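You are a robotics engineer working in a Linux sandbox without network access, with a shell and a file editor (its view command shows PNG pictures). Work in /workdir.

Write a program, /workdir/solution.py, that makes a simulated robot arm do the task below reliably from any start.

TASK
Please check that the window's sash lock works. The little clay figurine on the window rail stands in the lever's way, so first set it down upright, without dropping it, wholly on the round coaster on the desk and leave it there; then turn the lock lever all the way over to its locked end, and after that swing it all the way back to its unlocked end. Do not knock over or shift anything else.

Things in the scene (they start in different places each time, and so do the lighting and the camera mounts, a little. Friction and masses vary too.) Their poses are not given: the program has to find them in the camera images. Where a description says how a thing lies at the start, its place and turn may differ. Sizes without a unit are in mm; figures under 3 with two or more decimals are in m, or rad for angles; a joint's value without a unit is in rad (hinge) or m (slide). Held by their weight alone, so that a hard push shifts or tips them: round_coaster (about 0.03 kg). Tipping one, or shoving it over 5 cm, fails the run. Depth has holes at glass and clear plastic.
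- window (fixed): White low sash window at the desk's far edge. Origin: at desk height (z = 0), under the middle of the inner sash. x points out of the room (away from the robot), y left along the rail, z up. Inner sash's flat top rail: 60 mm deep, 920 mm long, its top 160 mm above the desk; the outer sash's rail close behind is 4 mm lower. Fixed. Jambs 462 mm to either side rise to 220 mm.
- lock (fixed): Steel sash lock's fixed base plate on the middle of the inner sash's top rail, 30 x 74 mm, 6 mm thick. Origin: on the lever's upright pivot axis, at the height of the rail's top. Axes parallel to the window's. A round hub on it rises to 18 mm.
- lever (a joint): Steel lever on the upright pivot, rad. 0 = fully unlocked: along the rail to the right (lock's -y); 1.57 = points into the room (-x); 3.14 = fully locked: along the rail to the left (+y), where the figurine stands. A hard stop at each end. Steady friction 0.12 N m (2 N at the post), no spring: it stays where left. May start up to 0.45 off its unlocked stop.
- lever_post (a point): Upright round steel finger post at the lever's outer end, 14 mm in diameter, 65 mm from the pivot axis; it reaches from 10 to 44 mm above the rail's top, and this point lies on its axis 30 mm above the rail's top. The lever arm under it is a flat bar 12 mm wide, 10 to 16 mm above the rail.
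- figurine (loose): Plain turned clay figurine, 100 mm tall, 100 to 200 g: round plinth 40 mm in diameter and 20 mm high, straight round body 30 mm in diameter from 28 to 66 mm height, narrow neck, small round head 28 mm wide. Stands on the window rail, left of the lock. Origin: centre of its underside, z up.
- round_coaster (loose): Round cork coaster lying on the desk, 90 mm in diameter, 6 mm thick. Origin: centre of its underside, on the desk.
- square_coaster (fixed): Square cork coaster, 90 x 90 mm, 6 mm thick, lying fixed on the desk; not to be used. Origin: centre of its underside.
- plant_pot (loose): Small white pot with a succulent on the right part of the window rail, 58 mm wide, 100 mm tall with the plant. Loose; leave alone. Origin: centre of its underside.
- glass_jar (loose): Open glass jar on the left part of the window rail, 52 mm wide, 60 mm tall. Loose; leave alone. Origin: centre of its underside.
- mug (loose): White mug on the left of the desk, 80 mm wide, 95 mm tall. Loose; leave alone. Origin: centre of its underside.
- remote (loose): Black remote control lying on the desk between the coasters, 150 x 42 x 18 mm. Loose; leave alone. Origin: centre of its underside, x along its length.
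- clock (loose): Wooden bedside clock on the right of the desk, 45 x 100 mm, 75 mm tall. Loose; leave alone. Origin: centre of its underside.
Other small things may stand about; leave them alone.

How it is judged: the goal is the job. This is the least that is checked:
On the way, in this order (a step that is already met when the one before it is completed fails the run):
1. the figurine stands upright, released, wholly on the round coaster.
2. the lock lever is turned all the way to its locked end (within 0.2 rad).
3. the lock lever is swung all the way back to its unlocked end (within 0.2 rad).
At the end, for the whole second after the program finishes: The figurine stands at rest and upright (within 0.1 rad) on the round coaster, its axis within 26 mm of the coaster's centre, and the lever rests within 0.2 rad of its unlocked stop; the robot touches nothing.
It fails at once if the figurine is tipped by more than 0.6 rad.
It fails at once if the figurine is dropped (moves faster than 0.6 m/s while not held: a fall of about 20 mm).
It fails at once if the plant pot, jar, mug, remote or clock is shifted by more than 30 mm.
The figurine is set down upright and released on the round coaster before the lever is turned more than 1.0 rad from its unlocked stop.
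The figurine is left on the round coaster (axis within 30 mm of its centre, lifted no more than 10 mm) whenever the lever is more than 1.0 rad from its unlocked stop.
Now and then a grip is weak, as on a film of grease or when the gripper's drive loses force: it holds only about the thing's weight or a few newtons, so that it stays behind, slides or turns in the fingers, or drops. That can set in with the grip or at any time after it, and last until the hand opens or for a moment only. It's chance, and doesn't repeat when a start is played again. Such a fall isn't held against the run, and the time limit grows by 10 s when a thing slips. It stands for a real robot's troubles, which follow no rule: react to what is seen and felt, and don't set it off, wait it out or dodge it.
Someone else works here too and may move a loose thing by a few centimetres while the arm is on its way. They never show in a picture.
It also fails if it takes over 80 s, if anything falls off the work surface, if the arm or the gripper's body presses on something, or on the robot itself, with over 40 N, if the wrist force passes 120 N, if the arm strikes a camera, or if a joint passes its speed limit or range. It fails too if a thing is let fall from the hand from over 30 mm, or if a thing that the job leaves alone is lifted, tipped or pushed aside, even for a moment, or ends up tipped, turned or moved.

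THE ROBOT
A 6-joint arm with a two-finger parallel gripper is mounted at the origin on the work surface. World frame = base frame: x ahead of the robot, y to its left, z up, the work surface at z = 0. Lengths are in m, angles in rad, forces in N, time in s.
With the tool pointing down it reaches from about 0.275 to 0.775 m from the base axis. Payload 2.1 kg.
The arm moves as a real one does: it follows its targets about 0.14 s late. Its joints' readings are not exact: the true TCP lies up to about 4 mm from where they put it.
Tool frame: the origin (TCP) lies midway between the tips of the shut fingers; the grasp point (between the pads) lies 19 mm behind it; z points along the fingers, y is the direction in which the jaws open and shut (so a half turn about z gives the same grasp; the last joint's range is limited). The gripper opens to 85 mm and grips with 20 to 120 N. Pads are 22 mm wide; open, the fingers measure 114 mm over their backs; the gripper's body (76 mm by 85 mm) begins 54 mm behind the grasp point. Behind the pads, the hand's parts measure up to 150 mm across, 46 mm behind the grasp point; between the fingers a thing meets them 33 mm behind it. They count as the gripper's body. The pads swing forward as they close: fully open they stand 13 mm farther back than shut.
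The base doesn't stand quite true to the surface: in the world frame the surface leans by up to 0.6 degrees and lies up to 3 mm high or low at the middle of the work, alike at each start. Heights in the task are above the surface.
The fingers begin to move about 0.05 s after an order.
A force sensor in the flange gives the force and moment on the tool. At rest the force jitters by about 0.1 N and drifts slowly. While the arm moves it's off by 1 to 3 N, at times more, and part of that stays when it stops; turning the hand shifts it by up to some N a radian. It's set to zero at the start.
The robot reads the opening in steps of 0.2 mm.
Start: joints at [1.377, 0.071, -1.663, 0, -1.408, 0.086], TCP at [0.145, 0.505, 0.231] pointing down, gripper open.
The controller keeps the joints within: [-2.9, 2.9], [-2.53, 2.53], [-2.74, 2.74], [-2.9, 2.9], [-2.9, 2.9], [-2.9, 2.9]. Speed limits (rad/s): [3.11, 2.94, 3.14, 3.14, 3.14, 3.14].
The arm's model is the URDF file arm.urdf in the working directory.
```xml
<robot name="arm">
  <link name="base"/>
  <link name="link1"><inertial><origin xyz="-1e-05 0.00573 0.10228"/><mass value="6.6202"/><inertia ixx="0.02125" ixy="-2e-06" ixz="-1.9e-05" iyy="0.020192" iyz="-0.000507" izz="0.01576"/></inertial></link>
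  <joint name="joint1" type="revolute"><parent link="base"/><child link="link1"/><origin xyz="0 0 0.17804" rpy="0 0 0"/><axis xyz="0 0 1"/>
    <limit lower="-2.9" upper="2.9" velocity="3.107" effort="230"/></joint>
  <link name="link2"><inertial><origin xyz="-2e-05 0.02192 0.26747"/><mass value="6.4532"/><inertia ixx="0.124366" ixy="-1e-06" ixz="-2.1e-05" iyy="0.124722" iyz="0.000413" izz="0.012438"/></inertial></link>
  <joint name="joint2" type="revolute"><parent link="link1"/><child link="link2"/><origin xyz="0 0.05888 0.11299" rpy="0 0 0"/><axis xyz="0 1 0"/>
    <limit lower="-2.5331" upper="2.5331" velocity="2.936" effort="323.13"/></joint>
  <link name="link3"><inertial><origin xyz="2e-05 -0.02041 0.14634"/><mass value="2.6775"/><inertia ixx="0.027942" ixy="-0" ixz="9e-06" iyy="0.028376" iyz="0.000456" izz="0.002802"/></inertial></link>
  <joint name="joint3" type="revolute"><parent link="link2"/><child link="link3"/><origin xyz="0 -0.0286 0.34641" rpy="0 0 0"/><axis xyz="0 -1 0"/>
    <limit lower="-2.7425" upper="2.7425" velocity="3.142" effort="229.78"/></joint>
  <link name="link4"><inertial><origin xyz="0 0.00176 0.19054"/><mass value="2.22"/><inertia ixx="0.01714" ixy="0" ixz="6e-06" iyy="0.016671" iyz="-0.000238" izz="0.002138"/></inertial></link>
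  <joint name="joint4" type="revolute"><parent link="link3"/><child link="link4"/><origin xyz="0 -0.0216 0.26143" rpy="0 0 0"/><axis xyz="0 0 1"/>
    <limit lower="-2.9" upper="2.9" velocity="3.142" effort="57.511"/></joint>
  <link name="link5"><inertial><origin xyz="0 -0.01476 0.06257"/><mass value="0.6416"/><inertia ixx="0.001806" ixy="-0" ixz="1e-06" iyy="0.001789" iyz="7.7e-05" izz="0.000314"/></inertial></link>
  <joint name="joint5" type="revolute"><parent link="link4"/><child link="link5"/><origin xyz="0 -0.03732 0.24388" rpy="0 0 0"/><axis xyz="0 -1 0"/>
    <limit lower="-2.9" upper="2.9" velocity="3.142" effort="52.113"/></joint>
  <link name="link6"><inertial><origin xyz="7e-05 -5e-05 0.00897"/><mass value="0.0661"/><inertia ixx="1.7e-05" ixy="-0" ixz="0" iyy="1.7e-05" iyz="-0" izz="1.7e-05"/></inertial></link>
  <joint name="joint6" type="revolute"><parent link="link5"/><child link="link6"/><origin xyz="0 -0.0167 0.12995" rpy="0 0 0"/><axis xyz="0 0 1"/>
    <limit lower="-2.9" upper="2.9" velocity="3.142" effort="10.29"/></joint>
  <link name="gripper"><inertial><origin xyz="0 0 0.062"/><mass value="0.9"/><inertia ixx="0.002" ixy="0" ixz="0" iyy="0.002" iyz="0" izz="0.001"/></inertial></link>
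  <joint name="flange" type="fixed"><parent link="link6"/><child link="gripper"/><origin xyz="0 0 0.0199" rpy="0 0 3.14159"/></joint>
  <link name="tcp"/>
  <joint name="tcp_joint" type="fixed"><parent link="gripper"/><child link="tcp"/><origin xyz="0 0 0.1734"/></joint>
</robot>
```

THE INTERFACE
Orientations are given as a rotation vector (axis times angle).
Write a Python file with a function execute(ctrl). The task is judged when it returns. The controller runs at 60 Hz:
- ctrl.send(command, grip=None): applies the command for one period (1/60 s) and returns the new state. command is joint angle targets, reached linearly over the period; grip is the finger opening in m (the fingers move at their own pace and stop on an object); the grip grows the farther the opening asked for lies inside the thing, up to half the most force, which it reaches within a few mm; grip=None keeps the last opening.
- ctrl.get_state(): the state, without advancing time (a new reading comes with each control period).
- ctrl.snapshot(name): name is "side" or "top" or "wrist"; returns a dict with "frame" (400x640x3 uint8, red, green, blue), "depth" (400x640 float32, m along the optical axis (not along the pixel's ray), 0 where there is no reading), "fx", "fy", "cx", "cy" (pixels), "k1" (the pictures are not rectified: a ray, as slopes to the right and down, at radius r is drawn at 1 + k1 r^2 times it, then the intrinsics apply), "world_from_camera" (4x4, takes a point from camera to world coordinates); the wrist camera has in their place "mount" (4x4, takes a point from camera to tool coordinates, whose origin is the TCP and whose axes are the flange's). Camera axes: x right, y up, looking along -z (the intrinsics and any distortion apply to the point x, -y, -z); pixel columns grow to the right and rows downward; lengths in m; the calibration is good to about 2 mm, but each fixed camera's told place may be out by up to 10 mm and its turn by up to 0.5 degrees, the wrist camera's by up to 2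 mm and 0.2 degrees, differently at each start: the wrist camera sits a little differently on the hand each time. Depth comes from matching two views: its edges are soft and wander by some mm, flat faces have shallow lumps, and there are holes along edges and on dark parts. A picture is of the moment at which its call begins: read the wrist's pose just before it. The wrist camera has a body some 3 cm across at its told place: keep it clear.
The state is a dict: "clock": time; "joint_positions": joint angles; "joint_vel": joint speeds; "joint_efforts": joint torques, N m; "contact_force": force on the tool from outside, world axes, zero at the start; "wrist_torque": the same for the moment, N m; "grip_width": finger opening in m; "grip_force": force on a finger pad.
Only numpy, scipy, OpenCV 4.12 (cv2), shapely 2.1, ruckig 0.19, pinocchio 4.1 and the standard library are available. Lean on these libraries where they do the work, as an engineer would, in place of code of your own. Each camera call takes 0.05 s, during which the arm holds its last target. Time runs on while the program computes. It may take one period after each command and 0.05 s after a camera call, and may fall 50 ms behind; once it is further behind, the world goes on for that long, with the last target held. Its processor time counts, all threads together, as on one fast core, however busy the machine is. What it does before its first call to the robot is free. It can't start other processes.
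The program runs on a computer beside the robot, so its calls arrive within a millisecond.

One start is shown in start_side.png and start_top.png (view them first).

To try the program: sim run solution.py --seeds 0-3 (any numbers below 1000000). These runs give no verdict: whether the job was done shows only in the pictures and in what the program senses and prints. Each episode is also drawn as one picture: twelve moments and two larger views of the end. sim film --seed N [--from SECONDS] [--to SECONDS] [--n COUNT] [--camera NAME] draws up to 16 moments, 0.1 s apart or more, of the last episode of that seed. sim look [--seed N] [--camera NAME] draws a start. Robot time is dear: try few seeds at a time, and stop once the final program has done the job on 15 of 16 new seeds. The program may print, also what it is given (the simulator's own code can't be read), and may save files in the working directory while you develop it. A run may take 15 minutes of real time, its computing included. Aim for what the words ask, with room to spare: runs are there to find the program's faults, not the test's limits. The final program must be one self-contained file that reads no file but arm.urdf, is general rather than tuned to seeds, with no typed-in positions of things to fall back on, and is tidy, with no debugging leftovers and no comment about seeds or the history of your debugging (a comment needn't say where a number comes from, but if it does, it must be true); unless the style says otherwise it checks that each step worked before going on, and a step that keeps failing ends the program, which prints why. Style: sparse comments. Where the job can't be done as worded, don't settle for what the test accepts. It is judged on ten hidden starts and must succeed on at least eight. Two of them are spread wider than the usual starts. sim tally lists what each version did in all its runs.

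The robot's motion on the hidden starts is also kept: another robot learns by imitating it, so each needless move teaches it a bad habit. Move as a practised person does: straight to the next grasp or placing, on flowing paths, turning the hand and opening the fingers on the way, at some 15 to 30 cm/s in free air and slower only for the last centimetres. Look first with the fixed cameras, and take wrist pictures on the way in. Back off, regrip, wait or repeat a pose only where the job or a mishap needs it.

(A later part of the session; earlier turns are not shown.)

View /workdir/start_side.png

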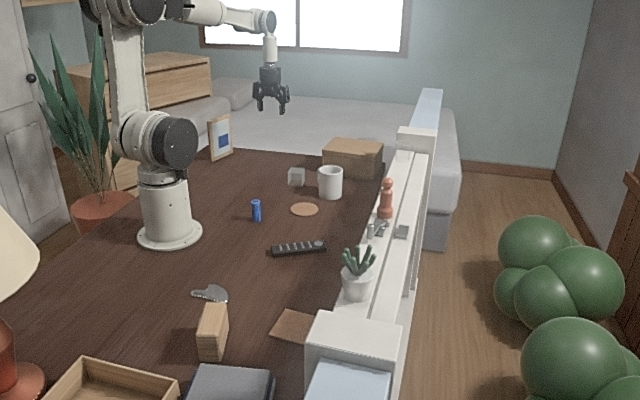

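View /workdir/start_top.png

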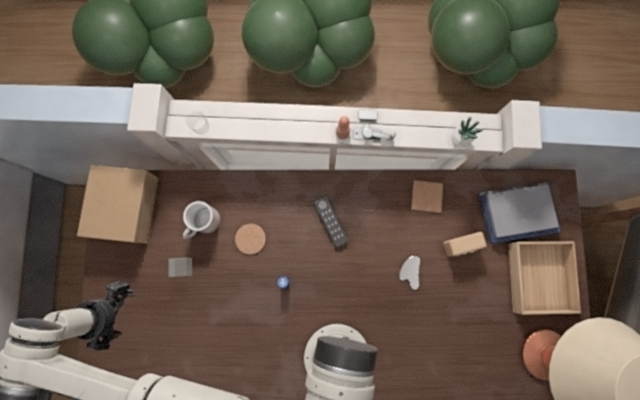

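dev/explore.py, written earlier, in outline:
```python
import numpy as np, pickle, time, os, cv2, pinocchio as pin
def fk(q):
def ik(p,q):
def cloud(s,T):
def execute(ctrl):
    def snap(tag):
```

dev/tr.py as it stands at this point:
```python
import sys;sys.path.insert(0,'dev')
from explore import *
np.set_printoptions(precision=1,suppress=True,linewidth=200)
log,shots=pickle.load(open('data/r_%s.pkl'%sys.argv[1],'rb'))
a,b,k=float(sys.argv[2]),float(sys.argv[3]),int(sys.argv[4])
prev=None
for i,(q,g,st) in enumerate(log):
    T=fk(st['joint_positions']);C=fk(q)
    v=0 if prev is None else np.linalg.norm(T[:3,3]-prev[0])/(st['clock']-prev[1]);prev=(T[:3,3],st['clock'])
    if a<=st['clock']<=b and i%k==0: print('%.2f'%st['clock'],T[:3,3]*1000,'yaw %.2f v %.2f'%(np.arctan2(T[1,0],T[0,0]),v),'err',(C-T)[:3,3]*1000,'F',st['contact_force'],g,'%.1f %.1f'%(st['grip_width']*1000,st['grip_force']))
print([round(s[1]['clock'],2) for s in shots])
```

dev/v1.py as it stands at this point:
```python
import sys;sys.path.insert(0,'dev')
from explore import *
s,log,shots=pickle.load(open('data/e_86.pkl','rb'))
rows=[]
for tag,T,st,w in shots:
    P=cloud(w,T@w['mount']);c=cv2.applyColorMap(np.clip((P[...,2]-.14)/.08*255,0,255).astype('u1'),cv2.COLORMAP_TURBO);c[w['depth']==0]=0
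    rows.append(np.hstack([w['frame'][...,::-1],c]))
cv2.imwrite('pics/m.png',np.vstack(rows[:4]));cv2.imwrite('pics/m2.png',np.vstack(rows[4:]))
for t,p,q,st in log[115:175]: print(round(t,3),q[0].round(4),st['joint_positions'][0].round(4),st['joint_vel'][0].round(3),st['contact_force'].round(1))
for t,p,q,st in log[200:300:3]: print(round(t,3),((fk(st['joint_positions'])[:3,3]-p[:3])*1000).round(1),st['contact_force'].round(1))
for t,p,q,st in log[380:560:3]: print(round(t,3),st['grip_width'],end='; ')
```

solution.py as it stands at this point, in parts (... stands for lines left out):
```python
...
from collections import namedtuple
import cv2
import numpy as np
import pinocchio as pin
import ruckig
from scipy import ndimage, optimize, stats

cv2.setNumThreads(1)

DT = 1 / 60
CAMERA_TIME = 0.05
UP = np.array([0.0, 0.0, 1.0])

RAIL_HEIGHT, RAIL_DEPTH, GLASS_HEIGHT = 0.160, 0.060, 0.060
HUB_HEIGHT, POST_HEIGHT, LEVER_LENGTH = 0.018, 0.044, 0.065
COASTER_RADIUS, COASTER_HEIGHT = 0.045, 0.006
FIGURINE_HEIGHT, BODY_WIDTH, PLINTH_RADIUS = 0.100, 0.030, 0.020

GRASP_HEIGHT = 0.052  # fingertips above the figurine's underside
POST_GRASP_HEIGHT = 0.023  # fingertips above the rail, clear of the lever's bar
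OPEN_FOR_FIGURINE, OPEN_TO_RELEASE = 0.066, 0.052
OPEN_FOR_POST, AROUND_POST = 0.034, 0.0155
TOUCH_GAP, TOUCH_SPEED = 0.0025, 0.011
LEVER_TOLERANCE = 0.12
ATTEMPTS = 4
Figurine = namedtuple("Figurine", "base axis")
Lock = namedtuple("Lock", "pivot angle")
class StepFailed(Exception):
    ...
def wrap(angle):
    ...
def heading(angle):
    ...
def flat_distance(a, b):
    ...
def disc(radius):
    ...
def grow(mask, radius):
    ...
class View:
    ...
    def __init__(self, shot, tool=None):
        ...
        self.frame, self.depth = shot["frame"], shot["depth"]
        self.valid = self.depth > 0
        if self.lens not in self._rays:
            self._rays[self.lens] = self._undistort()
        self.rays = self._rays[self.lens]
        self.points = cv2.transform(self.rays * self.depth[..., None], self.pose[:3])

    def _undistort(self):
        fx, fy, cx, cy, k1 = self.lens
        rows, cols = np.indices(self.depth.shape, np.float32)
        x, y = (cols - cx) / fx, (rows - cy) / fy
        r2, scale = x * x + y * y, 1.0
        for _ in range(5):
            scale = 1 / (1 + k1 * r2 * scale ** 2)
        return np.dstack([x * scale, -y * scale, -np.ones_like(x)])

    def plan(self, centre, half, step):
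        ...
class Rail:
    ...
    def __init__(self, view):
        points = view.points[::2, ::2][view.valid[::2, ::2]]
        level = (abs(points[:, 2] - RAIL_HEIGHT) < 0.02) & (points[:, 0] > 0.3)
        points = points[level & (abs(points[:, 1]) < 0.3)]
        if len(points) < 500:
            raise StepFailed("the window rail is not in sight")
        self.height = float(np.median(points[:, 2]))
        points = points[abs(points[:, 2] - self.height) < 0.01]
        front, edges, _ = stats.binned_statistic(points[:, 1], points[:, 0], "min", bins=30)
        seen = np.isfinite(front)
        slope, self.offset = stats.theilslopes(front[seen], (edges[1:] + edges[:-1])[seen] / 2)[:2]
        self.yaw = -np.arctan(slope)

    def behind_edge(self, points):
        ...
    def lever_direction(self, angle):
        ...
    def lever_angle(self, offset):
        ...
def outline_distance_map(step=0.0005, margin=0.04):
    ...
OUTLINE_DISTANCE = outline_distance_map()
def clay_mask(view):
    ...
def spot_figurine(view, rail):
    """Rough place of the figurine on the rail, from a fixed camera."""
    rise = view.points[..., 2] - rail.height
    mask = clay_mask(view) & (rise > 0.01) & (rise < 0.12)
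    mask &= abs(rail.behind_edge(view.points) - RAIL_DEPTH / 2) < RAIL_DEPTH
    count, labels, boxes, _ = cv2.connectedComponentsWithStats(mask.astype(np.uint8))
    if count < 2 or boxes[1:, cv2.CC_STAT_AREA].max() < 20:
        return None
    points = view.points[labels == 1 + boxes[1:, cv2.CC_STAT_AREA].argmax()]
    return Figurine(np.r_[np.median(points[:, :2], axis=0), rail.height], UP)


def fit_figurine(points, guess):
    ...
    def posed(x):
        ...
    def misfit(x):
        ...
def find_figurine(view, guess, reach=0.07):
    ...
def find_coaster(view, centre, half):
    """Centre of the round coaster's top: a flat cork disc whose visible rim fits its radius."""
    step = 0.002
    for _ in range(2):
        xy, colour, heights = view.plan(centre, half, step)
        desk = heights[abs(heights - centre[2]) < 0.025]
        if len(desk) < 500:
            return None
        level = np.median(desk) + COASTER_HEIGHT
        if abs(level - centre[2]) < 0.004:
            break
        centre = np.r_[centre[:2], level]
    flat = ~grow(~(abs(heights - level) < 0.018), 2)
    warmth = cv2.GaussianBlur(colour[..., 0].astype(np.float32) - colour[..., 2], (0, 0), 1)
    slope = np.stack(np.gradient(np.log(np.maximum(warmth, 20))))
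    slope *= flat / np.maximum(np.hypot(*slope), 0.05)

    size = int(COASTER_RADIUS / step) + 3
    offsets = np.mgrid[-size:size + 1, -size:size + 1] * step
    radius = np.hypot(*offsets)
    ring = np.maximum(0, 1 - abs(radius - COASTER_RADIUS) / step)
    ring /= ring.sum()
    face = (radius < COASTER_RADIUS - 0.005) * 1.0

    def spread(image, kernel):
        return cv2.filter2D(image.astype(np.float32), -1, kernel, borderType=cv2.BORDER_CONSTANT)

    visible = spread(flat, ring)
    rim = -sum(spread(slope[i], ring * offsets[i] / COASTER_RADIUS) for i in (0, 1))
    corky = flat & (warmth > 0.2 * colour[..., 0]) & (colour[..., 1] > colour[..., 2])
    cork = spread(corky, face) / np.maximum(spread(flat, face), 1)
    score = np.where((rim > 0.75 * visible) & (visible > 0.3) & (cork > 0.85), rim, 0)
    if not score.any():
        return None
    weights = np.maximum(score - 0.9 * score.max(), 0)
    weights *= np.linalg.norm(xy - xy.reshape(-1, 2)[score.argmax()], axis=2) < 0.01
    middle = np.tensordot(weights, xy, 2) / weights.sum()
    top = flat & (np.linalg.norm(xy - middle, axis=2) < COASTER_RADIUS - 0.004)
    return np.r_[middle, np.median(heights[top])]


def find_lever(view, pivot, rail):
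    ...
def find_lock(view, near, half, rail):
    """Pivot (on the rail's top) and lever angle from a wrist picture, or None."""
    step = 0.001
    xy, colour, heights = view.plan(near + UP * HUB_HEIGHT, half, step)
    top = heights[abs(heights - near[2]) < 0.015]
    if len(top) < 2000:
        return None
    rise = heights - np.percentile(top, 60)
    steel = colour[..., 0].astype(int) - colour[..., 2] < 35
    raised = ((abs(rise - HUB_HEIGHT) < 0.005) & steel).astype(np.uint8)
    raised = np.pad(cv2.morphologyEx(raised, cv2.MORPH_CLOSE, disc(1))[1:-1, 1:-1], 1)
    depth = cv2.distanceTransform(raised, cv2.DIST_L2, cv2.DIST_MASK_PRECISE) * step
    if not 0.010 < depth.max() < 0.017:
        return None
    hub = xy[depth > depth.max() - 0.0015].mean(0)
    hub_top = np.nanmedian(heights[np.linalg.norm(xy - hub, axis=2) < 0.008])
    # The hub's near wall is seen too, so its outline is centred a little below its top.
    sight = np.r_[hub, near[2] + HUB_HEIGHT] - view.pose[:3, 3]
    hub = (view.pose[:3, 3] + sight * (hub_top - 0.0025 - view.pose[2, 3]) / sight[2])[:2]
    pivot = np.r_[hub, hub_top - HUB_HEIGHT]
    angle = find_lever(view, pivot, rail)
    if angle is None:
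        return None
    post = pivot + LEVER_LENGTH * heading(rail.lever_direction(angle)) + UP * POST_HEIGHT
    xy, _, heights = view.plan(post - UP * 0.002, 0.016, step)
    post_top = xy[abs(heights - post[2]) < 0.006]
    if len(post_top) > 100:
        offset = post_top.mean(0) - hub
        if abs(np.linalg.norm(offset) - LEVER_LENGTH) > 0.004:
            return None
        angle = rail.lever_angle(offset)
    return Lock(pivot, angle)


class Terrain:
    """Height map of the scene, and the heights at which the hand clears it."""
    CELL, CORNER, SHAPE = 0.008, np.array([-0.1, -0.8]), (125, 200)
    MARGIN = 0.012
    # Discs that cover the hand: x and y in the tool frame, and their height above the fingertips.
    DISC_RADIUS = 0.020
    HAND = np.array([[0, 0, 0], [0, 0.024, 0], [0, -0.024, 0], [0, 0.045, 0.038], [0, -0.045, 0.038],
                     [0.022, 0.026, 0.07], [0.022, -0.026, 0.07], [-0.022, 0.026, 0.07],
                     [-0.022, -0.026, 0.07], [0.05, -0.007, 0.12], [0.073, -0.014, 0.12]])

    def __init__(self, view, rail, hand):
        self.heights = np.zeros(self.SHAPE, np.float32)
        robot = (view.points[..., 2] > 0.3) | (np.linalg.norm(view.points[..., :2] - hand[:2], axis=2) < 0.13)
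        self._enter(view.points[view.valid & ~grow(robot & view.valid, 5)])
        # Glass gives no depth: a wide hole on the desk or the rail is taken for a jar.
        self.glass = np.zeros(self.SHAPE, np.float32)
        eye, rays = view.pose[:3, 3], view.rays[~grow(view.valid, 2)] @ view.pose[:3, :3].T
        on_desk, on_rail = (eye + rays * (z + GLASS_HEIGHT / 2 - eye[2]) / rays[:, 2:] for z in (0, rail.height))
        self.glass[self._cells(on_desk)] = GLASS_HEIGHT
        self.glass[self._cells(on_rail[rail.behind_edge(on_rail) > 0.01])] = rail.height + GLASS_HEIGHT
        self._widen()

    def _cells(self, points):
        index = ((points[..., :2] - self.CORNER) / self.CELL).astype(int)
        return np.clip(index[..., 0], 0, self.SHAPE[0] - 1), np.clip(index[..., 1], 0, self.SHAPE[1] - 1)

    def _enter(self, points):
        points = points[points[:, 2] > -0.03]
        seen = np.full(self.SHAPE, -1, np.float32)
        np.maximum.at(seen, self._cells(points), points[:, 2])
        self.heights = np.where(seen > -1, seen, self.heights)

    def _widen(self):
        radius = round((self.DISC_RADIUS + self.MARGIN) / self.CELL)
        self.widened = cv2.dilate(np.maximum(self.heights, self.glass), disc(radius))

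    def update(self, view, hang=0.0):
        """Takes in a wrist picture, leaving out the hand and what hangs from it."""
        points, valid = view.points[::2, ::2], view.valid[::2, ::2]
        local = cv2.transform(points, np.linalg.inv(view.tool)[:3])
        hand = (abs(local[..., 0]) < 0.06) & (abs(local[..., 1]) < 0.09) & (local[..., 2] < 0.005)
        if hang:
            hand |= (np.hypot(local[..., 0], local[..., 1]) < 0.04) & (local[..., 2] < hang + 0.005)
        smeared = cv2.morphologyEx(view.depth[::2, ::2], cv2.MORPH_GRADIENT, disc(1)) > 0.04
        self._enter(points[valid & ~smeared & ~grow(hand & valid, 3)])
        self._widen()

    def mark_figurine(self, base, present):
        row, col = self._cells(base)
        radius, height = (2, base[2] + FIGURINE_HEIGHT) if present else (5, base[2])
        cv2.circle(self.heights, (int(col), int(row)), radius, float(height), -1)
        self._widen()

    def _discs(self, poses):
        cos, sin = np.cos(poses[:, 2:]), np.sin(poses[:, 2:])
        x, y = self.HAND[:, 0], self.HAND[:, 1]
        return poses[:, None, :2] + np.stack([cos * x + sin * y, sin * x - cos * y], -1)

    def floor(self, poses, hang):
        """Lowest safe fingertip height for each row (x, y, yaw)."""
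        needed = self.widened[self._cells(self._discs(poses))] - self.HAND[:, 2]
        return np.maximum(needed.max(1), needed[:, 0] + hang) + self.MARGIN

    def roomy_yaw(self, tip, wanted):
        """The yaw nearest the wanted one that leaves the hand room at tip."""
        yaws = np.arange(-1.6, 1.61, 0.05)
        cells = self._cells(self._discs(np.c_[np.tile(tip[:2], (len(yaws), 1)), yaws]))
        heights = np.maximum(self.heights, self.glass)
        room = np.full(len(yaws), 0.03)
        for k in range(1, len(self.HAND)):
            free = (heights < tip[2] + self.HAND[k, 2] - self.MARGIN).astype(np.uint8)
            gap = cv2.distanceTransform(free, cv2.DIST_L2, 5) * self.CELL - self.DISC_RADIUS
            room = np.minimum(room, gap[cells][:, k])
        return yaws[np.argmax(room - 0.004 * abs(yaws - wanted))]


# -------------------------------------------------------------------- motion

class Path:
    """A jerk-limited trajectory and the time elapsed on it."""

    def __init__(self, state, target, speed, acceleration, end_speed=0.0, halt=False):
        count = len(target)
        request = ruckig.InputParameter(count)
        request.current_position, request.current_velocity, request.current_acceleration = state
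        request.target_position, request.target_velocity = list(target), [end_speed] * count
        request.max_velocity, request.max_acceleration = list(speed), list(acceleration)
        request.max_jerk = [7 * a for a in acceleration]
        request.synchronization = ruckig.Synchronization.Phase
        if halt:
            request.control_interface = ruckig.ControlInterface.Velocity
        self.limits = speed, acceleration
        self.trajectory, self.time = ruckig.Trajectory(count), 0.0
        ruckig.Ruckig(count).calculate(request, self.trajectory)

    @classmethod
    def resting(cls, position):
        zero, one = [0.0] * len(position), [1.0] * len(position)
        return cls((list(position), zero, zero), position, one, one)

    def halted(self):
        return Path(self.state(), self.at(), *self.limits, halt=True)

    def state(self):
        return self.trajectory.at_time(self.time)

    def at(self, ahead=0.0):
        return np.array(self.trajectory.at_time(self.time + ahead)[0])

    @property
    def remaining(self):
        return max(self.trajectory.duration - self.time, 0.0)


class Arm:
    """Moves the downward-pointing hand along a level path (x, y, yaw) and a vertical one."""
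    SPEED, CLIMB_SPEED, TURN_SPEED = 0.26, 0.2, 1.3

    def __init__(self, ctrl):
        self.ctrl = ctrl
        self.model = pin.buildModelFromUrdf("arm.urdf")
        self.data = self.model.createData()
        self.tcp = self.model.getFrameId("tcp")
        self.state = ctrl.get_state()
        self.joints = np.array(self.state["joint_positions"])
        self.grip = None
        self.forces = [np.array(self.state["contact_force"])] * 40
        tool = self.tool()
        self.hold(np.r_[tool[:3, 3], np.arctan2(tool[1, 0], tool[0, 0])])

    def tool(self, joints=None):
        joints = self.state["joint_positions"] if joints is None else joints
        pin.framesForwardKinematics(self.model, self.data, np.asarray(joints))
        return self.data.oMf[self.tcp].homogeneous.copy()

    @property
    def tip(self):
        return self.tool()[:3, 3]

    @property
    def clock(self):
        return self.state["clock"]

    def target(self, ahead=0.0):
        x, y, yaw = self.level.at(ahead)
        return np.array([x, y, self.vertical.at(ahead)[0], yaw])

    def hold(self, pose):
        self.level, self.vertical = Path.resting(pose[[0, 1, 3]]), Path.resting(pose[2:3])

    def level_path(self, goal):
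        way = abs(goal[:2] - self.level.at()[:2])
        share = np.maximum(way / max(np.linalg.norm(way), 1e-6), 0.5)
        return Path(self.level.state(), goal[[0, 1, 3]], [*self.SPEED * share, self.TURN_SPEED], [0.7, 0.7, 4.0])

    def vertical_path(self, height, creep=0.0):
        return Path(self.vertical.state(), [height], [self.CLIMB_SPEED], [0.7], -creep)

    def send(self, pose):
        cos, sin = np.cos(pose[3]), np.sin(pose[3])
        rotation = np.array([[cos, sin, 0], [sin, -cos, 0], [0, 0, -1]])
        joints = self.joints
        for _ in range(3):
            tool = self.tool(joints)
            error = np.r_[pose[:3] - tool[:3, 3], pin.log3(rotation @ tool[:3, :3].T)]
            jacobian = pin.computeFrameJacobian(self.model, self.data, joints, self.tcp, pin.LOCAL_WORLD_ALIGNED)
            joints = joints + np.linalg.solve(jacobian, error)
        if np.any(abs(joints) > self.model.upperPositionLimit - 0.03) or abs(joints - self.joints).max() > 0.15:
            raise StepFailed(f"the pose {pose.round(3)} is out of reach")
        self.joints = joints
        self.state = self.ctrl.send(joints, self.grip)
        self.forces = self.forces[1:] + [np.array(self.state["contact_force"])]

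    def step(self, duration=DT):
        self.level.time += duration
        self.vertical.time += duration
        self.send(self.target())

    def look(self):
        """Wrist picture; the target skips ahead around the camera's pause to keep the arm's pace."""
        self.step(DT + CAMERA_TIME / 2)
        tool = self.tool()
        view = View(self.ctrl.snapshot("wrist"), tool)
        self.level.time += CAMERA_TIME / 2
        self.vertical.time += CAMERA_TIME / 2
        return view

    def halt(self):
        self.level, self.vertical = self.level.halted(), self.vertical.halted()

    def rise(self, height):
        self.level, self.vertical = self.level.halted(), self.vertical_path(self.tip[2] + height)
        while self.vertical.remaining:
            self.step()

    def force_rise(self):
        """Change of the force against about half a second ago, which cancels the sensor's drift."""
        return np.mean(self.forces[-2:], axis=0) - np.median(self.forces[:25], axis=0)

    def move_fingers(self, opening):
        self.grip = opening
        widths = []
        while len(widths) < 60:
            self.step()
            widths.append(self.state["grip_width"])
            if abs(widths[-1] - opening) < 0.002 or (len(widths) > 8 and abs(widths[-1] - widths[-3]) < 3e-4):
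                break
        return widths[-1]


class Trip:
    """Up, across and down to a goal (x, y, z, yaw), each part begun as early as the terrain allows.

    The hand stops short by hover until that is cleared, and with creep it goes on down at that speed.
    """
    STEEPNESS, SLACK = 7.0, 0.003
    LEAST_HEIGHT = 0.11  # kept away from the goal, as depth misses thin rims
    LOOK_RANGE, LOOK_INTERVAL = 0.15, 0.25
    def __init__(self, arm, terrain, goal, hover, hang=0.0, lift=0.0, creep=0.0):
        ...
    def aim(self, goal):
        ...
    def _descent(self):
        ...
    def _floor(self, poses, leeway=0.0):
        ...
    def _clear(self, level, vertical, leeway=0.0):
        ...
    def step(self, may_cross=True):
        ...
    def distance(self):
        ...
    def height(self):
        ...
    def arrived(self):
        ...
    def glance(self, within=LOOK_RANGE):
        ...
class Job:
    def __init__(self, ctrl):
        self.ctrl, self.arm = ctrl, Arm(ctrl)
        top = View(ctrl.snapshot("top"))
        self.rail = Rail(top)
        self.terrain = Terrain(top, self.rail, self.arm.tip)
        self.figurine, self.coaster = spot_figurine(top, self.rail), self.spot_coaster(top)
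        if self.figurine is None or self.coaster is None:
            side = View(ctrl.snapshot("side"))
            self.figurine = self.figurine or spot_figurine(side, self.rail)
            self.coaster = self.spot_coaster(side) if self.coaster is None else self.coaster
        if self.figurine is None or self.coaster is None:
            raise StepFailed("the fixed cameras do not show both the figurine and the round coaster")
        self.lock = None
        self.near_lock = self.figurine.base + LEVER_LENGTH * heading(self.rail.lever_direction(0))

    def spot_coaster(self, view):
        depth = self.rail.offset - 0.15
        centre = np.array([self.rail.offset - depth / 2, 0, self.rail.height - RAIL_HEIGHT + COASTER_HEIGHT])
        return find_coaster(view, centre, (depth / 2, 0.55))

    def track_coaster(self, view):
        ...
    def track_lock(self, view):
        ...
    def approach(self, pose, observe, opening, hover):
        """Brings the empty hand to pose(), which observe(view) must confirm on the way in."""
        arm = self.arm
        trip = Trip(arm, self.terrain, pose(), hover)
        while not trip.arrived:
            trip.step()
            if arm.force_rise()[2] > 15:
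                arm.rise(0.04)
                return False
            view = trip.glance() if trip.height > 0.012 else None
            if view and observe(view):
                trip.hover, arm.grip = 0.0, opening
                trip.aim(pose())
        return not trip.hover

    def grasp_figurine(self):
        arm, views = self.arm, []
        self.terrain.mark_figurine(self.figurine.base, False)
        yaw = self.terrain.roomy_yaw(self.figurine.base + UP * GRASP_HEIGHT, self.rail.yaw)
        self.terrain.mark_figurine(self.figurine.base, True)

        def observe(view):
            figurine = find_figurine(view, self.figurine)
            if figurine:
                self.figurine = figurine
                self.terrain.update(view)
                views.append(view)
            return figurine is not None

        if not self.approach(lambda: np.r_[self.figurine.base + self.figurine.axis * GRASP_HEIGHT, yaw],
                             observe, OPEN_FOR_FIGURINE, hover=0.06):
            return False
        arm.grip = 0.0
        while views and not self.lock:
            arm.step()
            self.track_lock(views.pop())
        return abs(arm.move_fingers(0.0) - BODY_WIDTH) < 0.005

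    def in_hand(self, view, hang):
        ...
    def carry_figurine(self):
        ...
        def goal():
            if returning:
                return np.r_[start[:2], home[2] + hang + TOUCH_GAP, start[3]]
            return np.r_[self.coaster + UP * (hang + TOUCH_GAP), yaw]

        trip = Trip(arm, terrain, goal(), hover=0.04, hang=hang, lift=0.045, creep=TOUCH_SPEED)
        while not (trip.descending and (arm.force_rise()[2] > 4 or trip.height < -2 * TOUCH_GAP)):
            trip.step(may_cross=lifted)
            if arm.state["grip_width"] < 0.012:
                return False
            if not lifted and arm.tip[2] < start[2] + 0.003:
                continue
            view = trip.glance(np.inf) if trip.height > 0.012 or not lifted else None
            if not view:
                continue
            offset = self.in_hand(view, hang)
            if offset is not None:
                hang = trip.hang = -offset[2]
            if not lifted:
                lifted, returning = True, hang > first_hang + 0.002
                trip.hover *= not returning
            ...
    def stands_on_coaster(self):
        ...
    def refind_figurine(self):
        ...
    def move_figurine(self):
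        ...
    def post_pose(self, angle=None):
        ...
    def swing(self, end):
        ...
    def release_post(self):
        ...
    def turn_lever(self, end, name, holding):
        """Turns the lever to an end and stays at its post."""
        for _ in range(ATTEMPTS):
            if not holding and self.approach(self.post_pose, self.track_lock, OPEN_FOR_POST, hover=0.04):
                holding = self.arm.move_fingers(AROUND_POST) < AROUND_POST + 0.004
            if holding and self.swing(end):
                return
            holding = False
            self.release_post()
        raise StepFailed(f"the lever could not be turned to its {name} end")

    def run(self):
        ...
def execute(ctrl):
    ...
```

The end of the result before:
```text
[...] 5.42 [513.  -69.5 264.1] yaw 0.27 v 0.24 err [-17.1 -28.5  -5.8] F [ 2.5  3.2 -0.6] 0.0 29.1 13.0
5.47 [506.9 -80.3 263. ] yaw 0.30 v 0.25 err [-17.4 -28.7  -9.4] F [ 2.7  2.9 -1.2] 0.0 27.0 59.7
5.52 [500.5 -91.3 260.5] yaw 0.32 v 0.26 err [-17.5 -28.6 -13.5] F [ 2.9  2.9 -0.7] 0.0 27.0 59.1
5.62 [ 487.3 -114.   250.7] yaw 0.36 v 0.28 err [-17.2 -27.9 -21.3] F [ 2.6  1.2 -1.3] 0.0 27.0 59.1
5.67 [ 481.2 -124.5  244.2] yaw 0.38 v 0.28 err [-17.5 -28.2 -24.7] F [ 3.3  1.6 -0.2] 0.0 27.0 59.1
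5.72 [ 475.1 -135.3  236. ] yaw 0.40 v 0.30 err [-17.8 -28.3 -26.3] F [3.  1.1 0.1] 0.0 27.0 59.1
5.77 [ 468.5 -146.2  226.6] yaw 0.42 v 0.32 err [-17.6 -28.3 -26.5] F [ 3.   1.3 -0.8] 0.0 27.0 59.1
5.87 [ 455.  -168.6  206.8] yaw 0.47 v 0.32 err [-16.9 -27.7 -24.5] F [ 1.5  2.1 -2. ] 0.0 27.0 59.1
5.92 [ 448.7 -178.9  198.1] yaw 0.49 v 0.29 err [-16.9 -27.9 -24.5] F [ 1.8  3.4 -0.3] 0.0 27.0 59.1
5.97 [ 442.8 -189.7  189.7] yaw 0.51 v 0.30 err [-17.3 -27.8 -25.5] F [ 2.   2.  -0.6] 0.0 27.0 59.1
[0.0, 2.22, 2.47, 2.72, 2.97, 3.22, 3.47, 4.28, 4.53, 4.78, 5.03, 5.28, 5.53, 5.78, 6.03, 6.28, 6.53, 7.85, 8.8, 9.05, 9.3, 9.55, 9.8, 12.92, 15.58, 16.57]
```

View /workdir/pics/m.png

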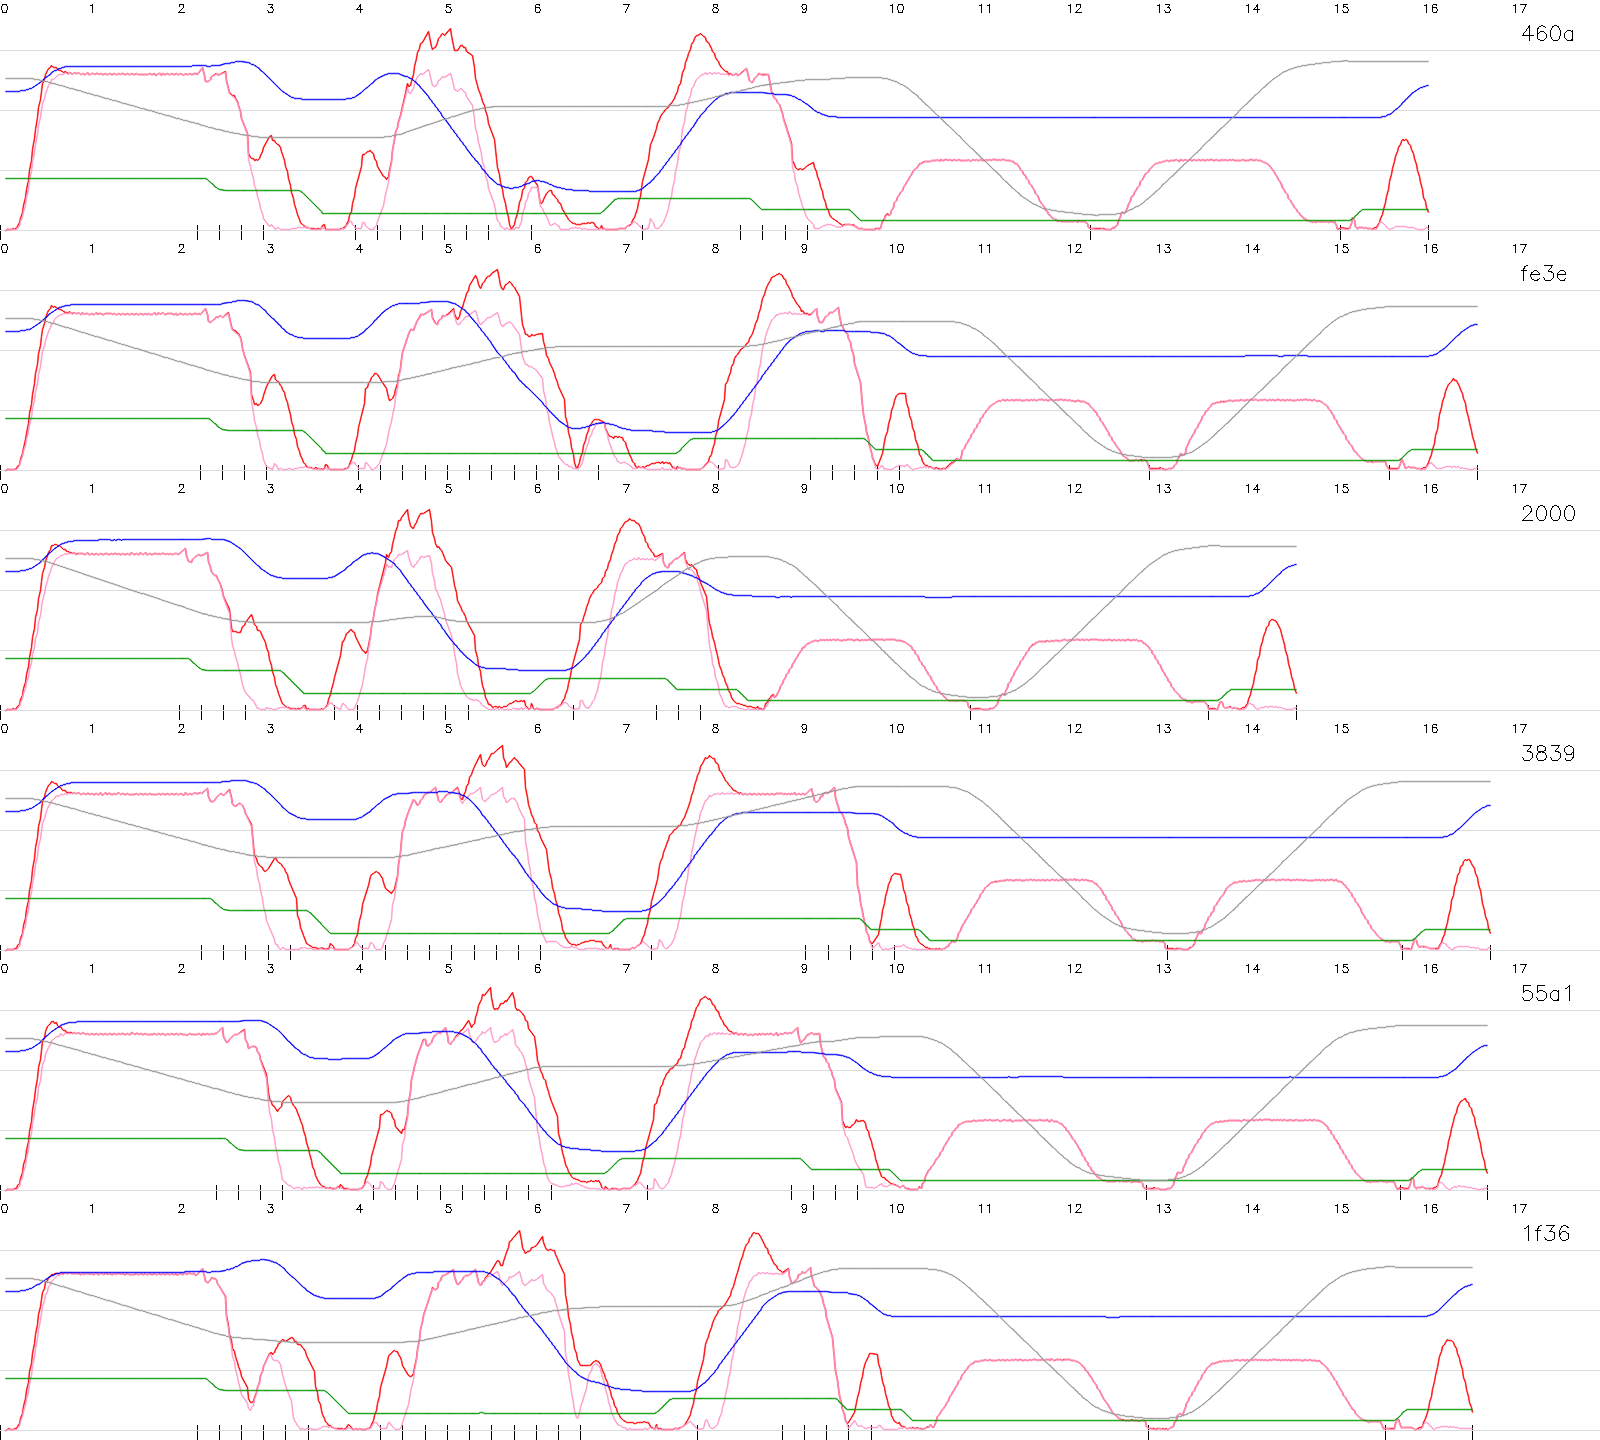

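```bash
cd /workdir; python3 - <<'E'
s=open('solution.py').read()
def rep(a,b):
    global s
    assert a in s,a
    s=s.replace(a,b)
rep('''        top = View(ctrl.snapshot("top"))
        self.rail = Rail(top)
''','''        top = View(ctrl.snapshot("top"))
        self.rail = Rail(top)
        top.shift(RAIL_HEIGHT - self.rail.seen_height)
''')
rep('''    def _undistort(self):''','''    def shift(self, rise):
        self.pose = self.pose.copy()
        self.pose[2, 3] += rise
        self.points[..., 2] += rise

    def _undistort(self):''')
rep("self.height = float","self.seen_height = float");rep("points[:, 2] - self.height","points[:, 2] - self.seen_height")
rep("abs(points[:, 2] - RAIL_HEIGHT) < 0.02)","abs(points[:, 2] - RAIL_HEIGHT) < 0.03)")
rep("self.rail.height - RAIL_HEIGHT + COASTER_HEIGHT","COASTER_HEIGHT")
s=s.replace("rail.height","RAIL_HEIGHT")
rep("(2, base[2] + FIGURINE_HEIGHT)","(2, base[2] + FIGURINE_HEIGHT + 0.006)")
rep("""                self.terrain.update(view)
                views""","""                self.terrain.update(view)
                self.terrain.mark_figurine(figurine.base, True)
                views""")
rep("if not holding and self.approach(self.post_pose, self.track_lock, OPEN_FOR_POST, hover=0.04):","hover = 0.0 if self.lock else 0.05\n            if not holding and self.approach(self.post_pose, self.track_lock, OPEN_FOR_POST, hover):")
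rep("""            view = trip.glance() if trip.height > 0.012 else None
            if view and observe(view):
                trip.hover, arm.grip = 0.0, opening
""","""            if trip.distance < trip.LOOK_RANGE and not trip.hover:
                arm.grip = opening
            view = trip.glance() if trip.height > 0.012 else None
            if view and observe(view):
                trip.hover = 0.0
""")
rep("return abs(arm.move_fingers(0.0) - BODY_WIDTH) < 0.005","return abs(arm.move_fingers(0.0) - BODY_WIDTH) < 0.005 and arm.state[\"grip_force\"] > 20")
rep('arm.state["grip_width"] < 0.012','arm.state["grip_width"] < 0.022')
rep("""                lifted, returning = True, hang > first_hang + 0.002
""","""                if view.tool[2, 3] - hang < home[2] + 0.0012:
                    return False
                lifted, returning = True, hang > first_hang + 0.0015 or arm.state["grip_force"] < 20
""")
rep("start[2] + 0.003:","start[2] + 0.004:")
rep("0.15, 0.25","0.15, 0.2")
open('solution.py','w').write(s)
E
cat > dev/t2.py <<'E'
import sys;sys.path.insert(0,'.');sys.path.insert(0,'dev')
from solution import *
from explore import fk
import pickle
np.set_printoptions(precision=4,suppress=True)
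log,shots=pickle.load(open('data/r_460a.pkl','rb'));ims=[]
for n,st,w in shots:
    if 4.6<st['clock']<6.1:
        T=fk(st['joint_positions']);print(st['clock'],T[:3,3],find_coaster(View(w,T),np.array([.38,.19,.01]),.13));ims.append(w['frame'][...,::-1])
cv2.imwrite('pics/m.png',np.vstack([np.hstack(ims[:2]),np.hstack(ims[2:4])]))
E
python3 dev/t2.py
cat > dev/fake.py <<'E'
MODE=%r
_send=_Rec.send
def _fake(s,q,grip=None):
    st=s.c.get_state();d=s.__dict__
    if grip==0 and st['grip_width']<.029 and 't0' not in d: s.t0=st['clock']
    if 't0' in d and grip!=0: s.over=True
    g=grip
    if 't0' in d and 'over' not in d:
        t=st['clock']-s.t0
        if MODE[0]<t<MODE[1]: g=MODE[2]
        if len(MODE)>3 and t>MODE[1] and False: pass
    st=s.c.send(q,g);s.log.append((np.array(q),grip,st));return st
_Rec.send=_fake
E
cat > dev/fk.sh <<'E'
(cat solution.py dev/tail.py; sed "s/%r/$2/" dev/fake.py) > dev/faked.py; sim run dev/faked.py --seeds $1 | cut -c1-220
E
sh dev/fk.sh 20 "(0.15,0.6,0.0304)"; sh dev/fk.sh 21 "(1.5,1.7,0.04)"
```

```text
4.75 [0.5211 0.1175 0.2348] [0.377  0.1933 0.0108]
5.0 [0.4631 0.1431 0.1863] [0.3768 0.1944 0.0108]
5.25 [0.4084 0.169  0.1366] [0.3858 0.2067 0.0111]
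5.5 [0.3799 0.1921 0.0899] [0.3853 0.206  0.0111]
5.9833 [0.3807 0.1983 0.0802] [0.3859 0.2062 0.0112]
seed 20: ran (20.72 s)
  peaks (forces smoothed over 0.04 s; joint_speed as a share of its limit): {'wrist_N': 13.46, 'joint_speed': 0.62}; upsets: ['round_coaster was moved 26 mm at 7.6 s']
  printed:
       hand 4.38 (array([ 0.0008, -0.    , -0.0583]), array([ 0.0011, -0.0054])) [0.4478 0.2516 0.0079]
    The figurine is not on the coaster yet; taking it again.
       touch -0.00031386738239071394 0.9000000000000021 [-1.0682 -0.5682  9.2742]
       placed (array([ 0.0002, -0.0003,  0.0001]), array([-0.0001, -0.0039,  1.    ]))
       swing 3.154259334498996 True 3.1272828343661576
       swing -0.0087217570816982 True 0.005491513191541841
       end Lock(pivot=array([ 0.6014, -0.1248,  0.1642]), angle=0.0006568954017289741)
    The figurine stands on the coaster; the lock was locked and unlocked again.
    data/r_fe2d.pkl gaps [] min held width 0.027251
seed 20 drawn, picture: /workdir/pics/film_43_20.png
1 run
seed 21: ran (20.2 s)
  peaks (forces smoothed over 0.04 s; joint_speed as a share of its limit): {'wrist_N': 13.25, 'joint_speed': 0.62}
  printed:
       hand 3.83 (array([ 0.0002, -0.0002, -0.0574]), array([-0.0049,  0.0006])) [0.4962 0.1096 0.0087]
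    The figurine is not on the coaster yet; taking it again.
       hand 5.92 (array([-0.0005, -0.001 , -0.0582]), array([0.0093, 0.0153])) [0.4962 0.1096 0.0087]
    The figurine is not on the coaster yet; taking it again.
       touch -0.000334673225426465 0.5000000000000018 [-1.0234  0.5833  7.1826]
       placed (array([ 0.0004, -0.0003, -0.    ]), array([-0.0063,  0.001 ,  1.    ]))
       swing 3.1502756048563603 True 3.1404675846350036
       swing -0.016910035896817277 True -0.0011250689547890325
       end Lock(pivot=array([0.6287, 0.1355, 0.1661]), angle=0.004426720430601883)
    The figurine stands on the coaster; the lock was locked and unlocked again.
    data/r_2631.pkl gaps [] min held width 0.027251
seed 21 drawn, picture: /workdir/pics/film_44_21.png
1 run
```

```bash
cd /workdir; python3 dev/tr.py 2631 3.1 8.2 4
```

```bash
cd /workdir; sim film --seed 21 --from 3.2 --to 7.7 --n 16 --camera wrist
```

```text
3.12 [636.1 203.6 222.5] yaw 0.35 v 0.05 err [ 0.6 -0.5 -3.8] F [ 0.2 -1.6 -0.6] 0.066 66.0 0.0
3.18 [636.3 203.5 220.4] yaw 0.35 v 0.02 err [ 0.4 -0.5 -1.6] F [ 0.3 -1.7 -0.1] 0.0 66.0 0.0
3.25 [636.6 203.4 219.7] yaw 0.35 v 0.01 err [ 0.1 -0.4 -1. ] F [ 0.7 -1.5  0.4] 0.0 60.2 0.0
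3.32 [636.8 203.4 219.6] yaw 0.35 v 0.00 err [-0.1 -0.3 -0.8] F [ 0.6 -2.   0.6] 0.0 50.4 0.0
3.38 [636.8 203.3 219.5] yaw 0.35 v 0.00 err [-0.1 -0.3 -0.7] F [ 0.5 -1.7  0.5] 0.0 40.3 0.0
3.45 [636.8 203.2 219.3] yaw 0.35 v 0.00 err [-0.1 -0.2 -0.6] F [ 0.5 -1.3  0. ] 0.0 30.2 0.0
3.52 [636.9 203.3 219.6] yaw 0.35 v 0.00 err [-0.2 -0.2 -0.9] F [-2.6 -0.9 11.8] 0.0 27.3 58.7
3.58 [636.9 203.3 219.6] yaw 0.35 v 0.00 err [-0.2 -0.2 -0.6] F [-2.7 -0.5 11.4] 0.0 27.3 58.6
3.65 [636.9 203.3 219.5] yaw 0.35 v 0.00 err [-0.2 -0.2  1.2] F [ 0.3 -0.4  2.3] 0.0 27.3 59.8
3.72 [636.8 203.2 219.5] yaw 0.35 v 0.01 err [-0.  -0.2  5.6] F [ 0.7 -1.4 -1.9] 0.0 28.6 22.2
3.78 [636.1 202.9 221. ] yaw 0.35 v 0.04 err [ 0.6  0.2 11.4] F [ 0.4 -1.9 -1.1] 0.0 29.3 5.5
3.90 [636.2 202.9 230.8] yaw 0.35 v 0.10 err [ 0.5  0.1 16.9] F [-0.3 -1.9 -0.4] 0.066 29.1 0.1
3.97 [636.7 203.1 239.1] yaw 0.35 v 0.13 err [-0.  -0.1 16.4] F [ 0.4 -1.3  0.6] 0.066 30.2 0.0
4.03 [636.9 203.1 247.8] yaw 0.35 v 0.13 err [-0.2 -0.1 13. ] F [-0.1 -1.5 -0.1] 0.066 39.8 0.0
4.10 [637.2 203.2 255.3] yaw 0.35 v 0.10 err [-0.4 -0.2  7.9] F [ 0.3 -2.4  0.5] 0.066 49.9 0.0
4.17 [637.2 203.3 260.3] yaw 0.35 v 0.06 err [-0.5 -0.2  3.5] F [ 0.4 -2.   0.4] 0.066 59.8 0.0
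4.28 [636.9 203.1 263.1] yaw 0.35 v 0.01 err [-0.2 -0.1  0.7] F [ 0.4 -1.5 -0.1] 0.066 66.0 0.0
4.40 [636.6 203.  263.5] yaw 0.35 v 0.00 err [0.1 0.  1.9] F [ 0.5 -1.6 -0.3] 0.066 66.0 0.0
4.47 [636.5 203.  264.2] yaw 0.34 v 0.01 err [0.1 0.  3.5] F [ 0.6 -2.  -0.5] 0.066 66.0 0.0
4.58 [636.5 203.  267. ] yaw 0.31 v 0.03 err [-0.  -0.1  1.9] F [ 0.  -1.5 -0.1] 0.066 66.0 0.0
4.65 [636.6 203.  268. ] yaw 0.27 v 0.01 err [-0.2 -0.1 -2.1] F [-0.2 -1.1 -0.2] 0.066 66.0 0.0
4.77 [636.9 203.1 265.8] yaw 0.17 v 0.03 err [ -0.6  -0.3 -12.1] F [ 0.7 -2.   0.9] 0.066 66.0 0.0
4.83 [636.8 203.1 260.9] yaw 0.11 v 0.09 err [ -0.6  -0.4 -16.7] F [ 0.6 -2.9  1.1] 0.066 66.0 0.0
4.90 [636.8 203.1 253.7] yaw 0.05 v 0.12 err [ -0.6  -0.4 -22.3] F [-0.1 -1.4  0.8] 0.066 66.0 0.0
5.02 [636.3 202.8 238.4] yaw -0.01 v 0.13 err [ -0.3  -0.1 -16. ] F [-0.4 -1.9  0.6] 0.066 66.0 0.0
5.08 [636.2 202.7 230.8] yaw -0.03 v 0.11 err [ -0.2  -0.  -11.3] F [ 0.4 -1.8  0.3] 0.066 66.0 0.0
5.20 [635.9 202.6 222. ] yaw -0.05 v 0.05 err [ 0.   0.  -3.3] F [ 0.  -2.4 -0.4] 0.066 66.0 0.0
5.27 [635.9 202.6 220.3] yaw -0.05 v 0.02 err [-0.1 -0.1 -1.5] F [-0.1 -1.7  0.1] 0.0 66.0 0.0
5.33 [636.  202.6 219.7] yaw -0.05 v 0.01 err [-0.2 -0.1 -1. ] F [-0.  -2.3  0.1] 0.0 57.7 0.0
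5.40 [636.  202.6 219.4] yaw -0.05 v 0.00 err [-0.2 -0.1 -0.6] F [-0.3 -2.1  0.5] 0.0 47.9 0.0
5.47 [636.  202.6 219.1] yaw -0.05 v 0.00 err [-0.1 -0.1 -0.4] F [-0.1 -2.2  0.3] 0.0 37.8 0.0
5.53 [636.  202.6 219.2] yaw -0.05 v 0.01 err [-0.2 -0.  -0.4] F [-2.  -2.  15.8] 0.0 28.2 40.5
5.60 [636.  202.5 219.4] yaw -0.05 v 0.00 err [-0.2 -0.  -0.6] F [-1.5 -1.6  5.3] 0.0 27.5 58.7
5.67 [636.  202.5 219.4] yaw -0.05 v 0.00 err [-0.2  0.  -0.2] F [-1.6 -1.4  5.4] 0.0 27.5 58.7
5.73 [636.  202.5 219.4] yaw -0.05 v 0.00 err [-0.2 -0.   2.1] F [-1.3 -1.3  4.8] 0.0 27.5 58.7
5.80 [635.7 202.4 219.5] yaw -0.05 v 0.01 err [0.1 0.1 7.2] F [ 0.2 -2.4 -2.2] 0.0 28.4 29.3
5.87 [635.2 202.2 221.6] yaw -0.05 v 0.05 err [ 0.6  0.3 12.9] F [ 0.2 -2.7 -2.4] 0.0 28.6 22.4
5.98 [635.4 202.2 233.1] yaw -0.05 v 0.12 err [ 0.4  0.3 16.6] F [-0.3 -2.4  0.7] 0.066 26.6 8.7
6.05 [636.1 202.5 241.9] yaw -0.05 v 0.13 err [-0.3  0.  15.2] F [-0.8 -2.8 -1.1] 0.066 29.8 0.2
6.12 [636.2 202.5 250.3] yaw -0.05 v 0.12 err [-0.4 -0.  11.4] F [-0.4 -1.9  0.4] 0.066 39.6 0.0
6.18 [636.4 202.6 257.1] yaw -0.05 v 0.09 err [-0.6 -0.1  6.4] F [-0.6 -1.5 -0. ] 0.066 49.5 0.0
6.25 [636.4 202.6 261.2] yaw -0.05 v 0.05 err [-0.6 -0.1  2.5] F [-0.6 -2.5  0.1] 0.066 59.3 0.0
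6.37 [636.  202.5 263.3] yaw -0.05 v 0.01 err [-0.2  0.1  0.5] F [ 0.  -2.3 -0.5] 0.066 66.0 0.0
6.48 [635.7 202.3 263.5] yaw -0.05 v 0.00 err [-0.9 -0.6  2. ] F [ 0.1 -2.4 -0.5] 0.066 66.0 0.0
6.55 [635.3 202.1 264.1] yaw -0.05 v 0.02 err [-0.8 -0.9  3.6] F [ 0.4 -2.6 -0.9] 0.066 66.0 0.0
6.67 [634.6 201.3 267. ] yaw -0.05 v 0.03 err [ 0.  -0.2  1.9] F [ 0.1 -2.3 -0.1] 0.066 66.0 0.0
6.73 [634.7 201.2 268.4] yaw -0.05 v 0.01 err [-0.5  0.1 -2.5] F [-0.3 -2.3  0.1] 0.066 66.0 0.0
6.85 [635.  201.3 265.9] yaw -0.05 v 0.04 err [ -0.8  -0.  -12.2] F [ 0.3 -2.   0.6] 0.066 66.0 0.0
6.92 [634.7 201.2 260.7] yaw -0.05 v 0.09 err [ -0.3  -0.1 -16.5] F [-0.1 -1.8  0.3] 0.066 66.0 0.0
6.98 [634.7 201.2 253.3] yaw -0.05 v 0.12 err [ -0.2  -0.1 -21.7] F [ 0.3 -1.6 -0.1] 0.066 66.0 0.0
7.10 [634.2 201.  237. ] yaw -0.05 v 0.13 err [  0.2   0.3 -14.4] F [-0.5 -2.4 -0.7] 0.066 66.0 0.0
7.17 [634.2 201.  229.1] yaw -0.05 v 0.11 err [ 0.3  0.4 -9.5] F [ 0.4 -1.9 -0.4] 0.066 66.0 0.0
7.23 [634.1 201.  223.3] yaw -0.05 v 0.07 err [ 0.4  0.4 -4.6] F [ 0.3 -1.9 -0.4] 0.066 66.0 0.0
7.30 [634.1 201.  220.3] yaw -0.05 v 0.03 err [ 0.3  0.4 -1.6] F [ 0.6 -2.4 -0.9] 0.0 66.0 0.0
7.37 [634.4 201.1 219.3] yaw -0.05 v 0.01 err [ 0.1  0.3 -0.7] F [ 0.1 -2.5  0.1] 0.0 60.2 0.0
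7.43 [634.6 201.2 219.1] yaw -0.05 v 0.00 err [-0.1  0.2 -0.5] F [ 0.1 -2.6  0.1] 0.0 50.4 0.0
7.50 [634.7 201.2 219. ] yaw -0.05 v 0.00 err [-0.2  0.2 -0.3] F [ 0.3 -2.5  0.2] 0.0 40.3 0.0
7.57 [634.6 201.2 218.9] yaw -0.05 v 0.00 err [-0.2  0.2 -0.2] F [ 0.1 -2.7  0.4] 0.0 30.2 0.0
7.63 [634.7 201.3 219.2] yaw -0.05 v 0.00 err [-0.3  0.1 -0.5] F [-1.4 -3.1  7.4] 0.0 27.5 58.6
7.70 [634.7 201.4 219.2] yaw -0.05 v 0.00 err [-0.3  0.1 -0.3] F [-1.6 -3.2  7. ] 0.0 27.5 58.6
7.77 [634.7 201.3 219.2] yaw -0.05 v 0.00 err [-0.3  0.1  1.4] F [-1.4 -3.2  7.1] 0.0 27.5 58.6
7.83 [634.6 201.3 219.3] yaw -0.05 v 0.00 err [-0.1  0.1  5.8] F [ 0.6 -2.1 -1.4] 0.0 27.3 59.2
7.90 [633.9 201.1 220.6] yaw -0.05 v 0.04 err [ 0.5  0.4 11.6] F [-0.1 -2.2 -2.7] 0.0 27.3 59.2
7.97 [633.8 201.  225. ] yaw -0.05 v 0.08 err [ 0.7  0.4 19.4] F [ 0.1 -1.8 -3.1] 0.0 27.3 59.2
8.08 [634.5 201.4 239.2] yaw -0.05 v 0.13 err [-0.3 -0.1 16.2] F [ 0.6 -2.1 -2.9] 0.0 27.3 59.2
8.15 [634.6 201.4 247.8] yaw -0.05 v 0.12 err [-2.  -1.3 13. ] F [ 0.7 -1.8 -2.3] 0.0 27.3 59.2
[0.0, 2.07, 2.27, 2.47, 2.68, 2.9, 3.83, 4.22, 4.3, 4.5, 4.7, 4.9, 5.1, 5.92, 6.3, 6.38, 6.58, 6.78, 6.98, 7.97, 8.17, 8.37, 8.57, 8.77, 8.97, 9.17, 9.37, 10.62, 11.35, 11.55, 11.75, 11.95, 15.1, 17.87, 18.85]
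```

```text
picture: /workdir/pics/part_0_21.png
```

View /workdir/pics/part_0_21.png

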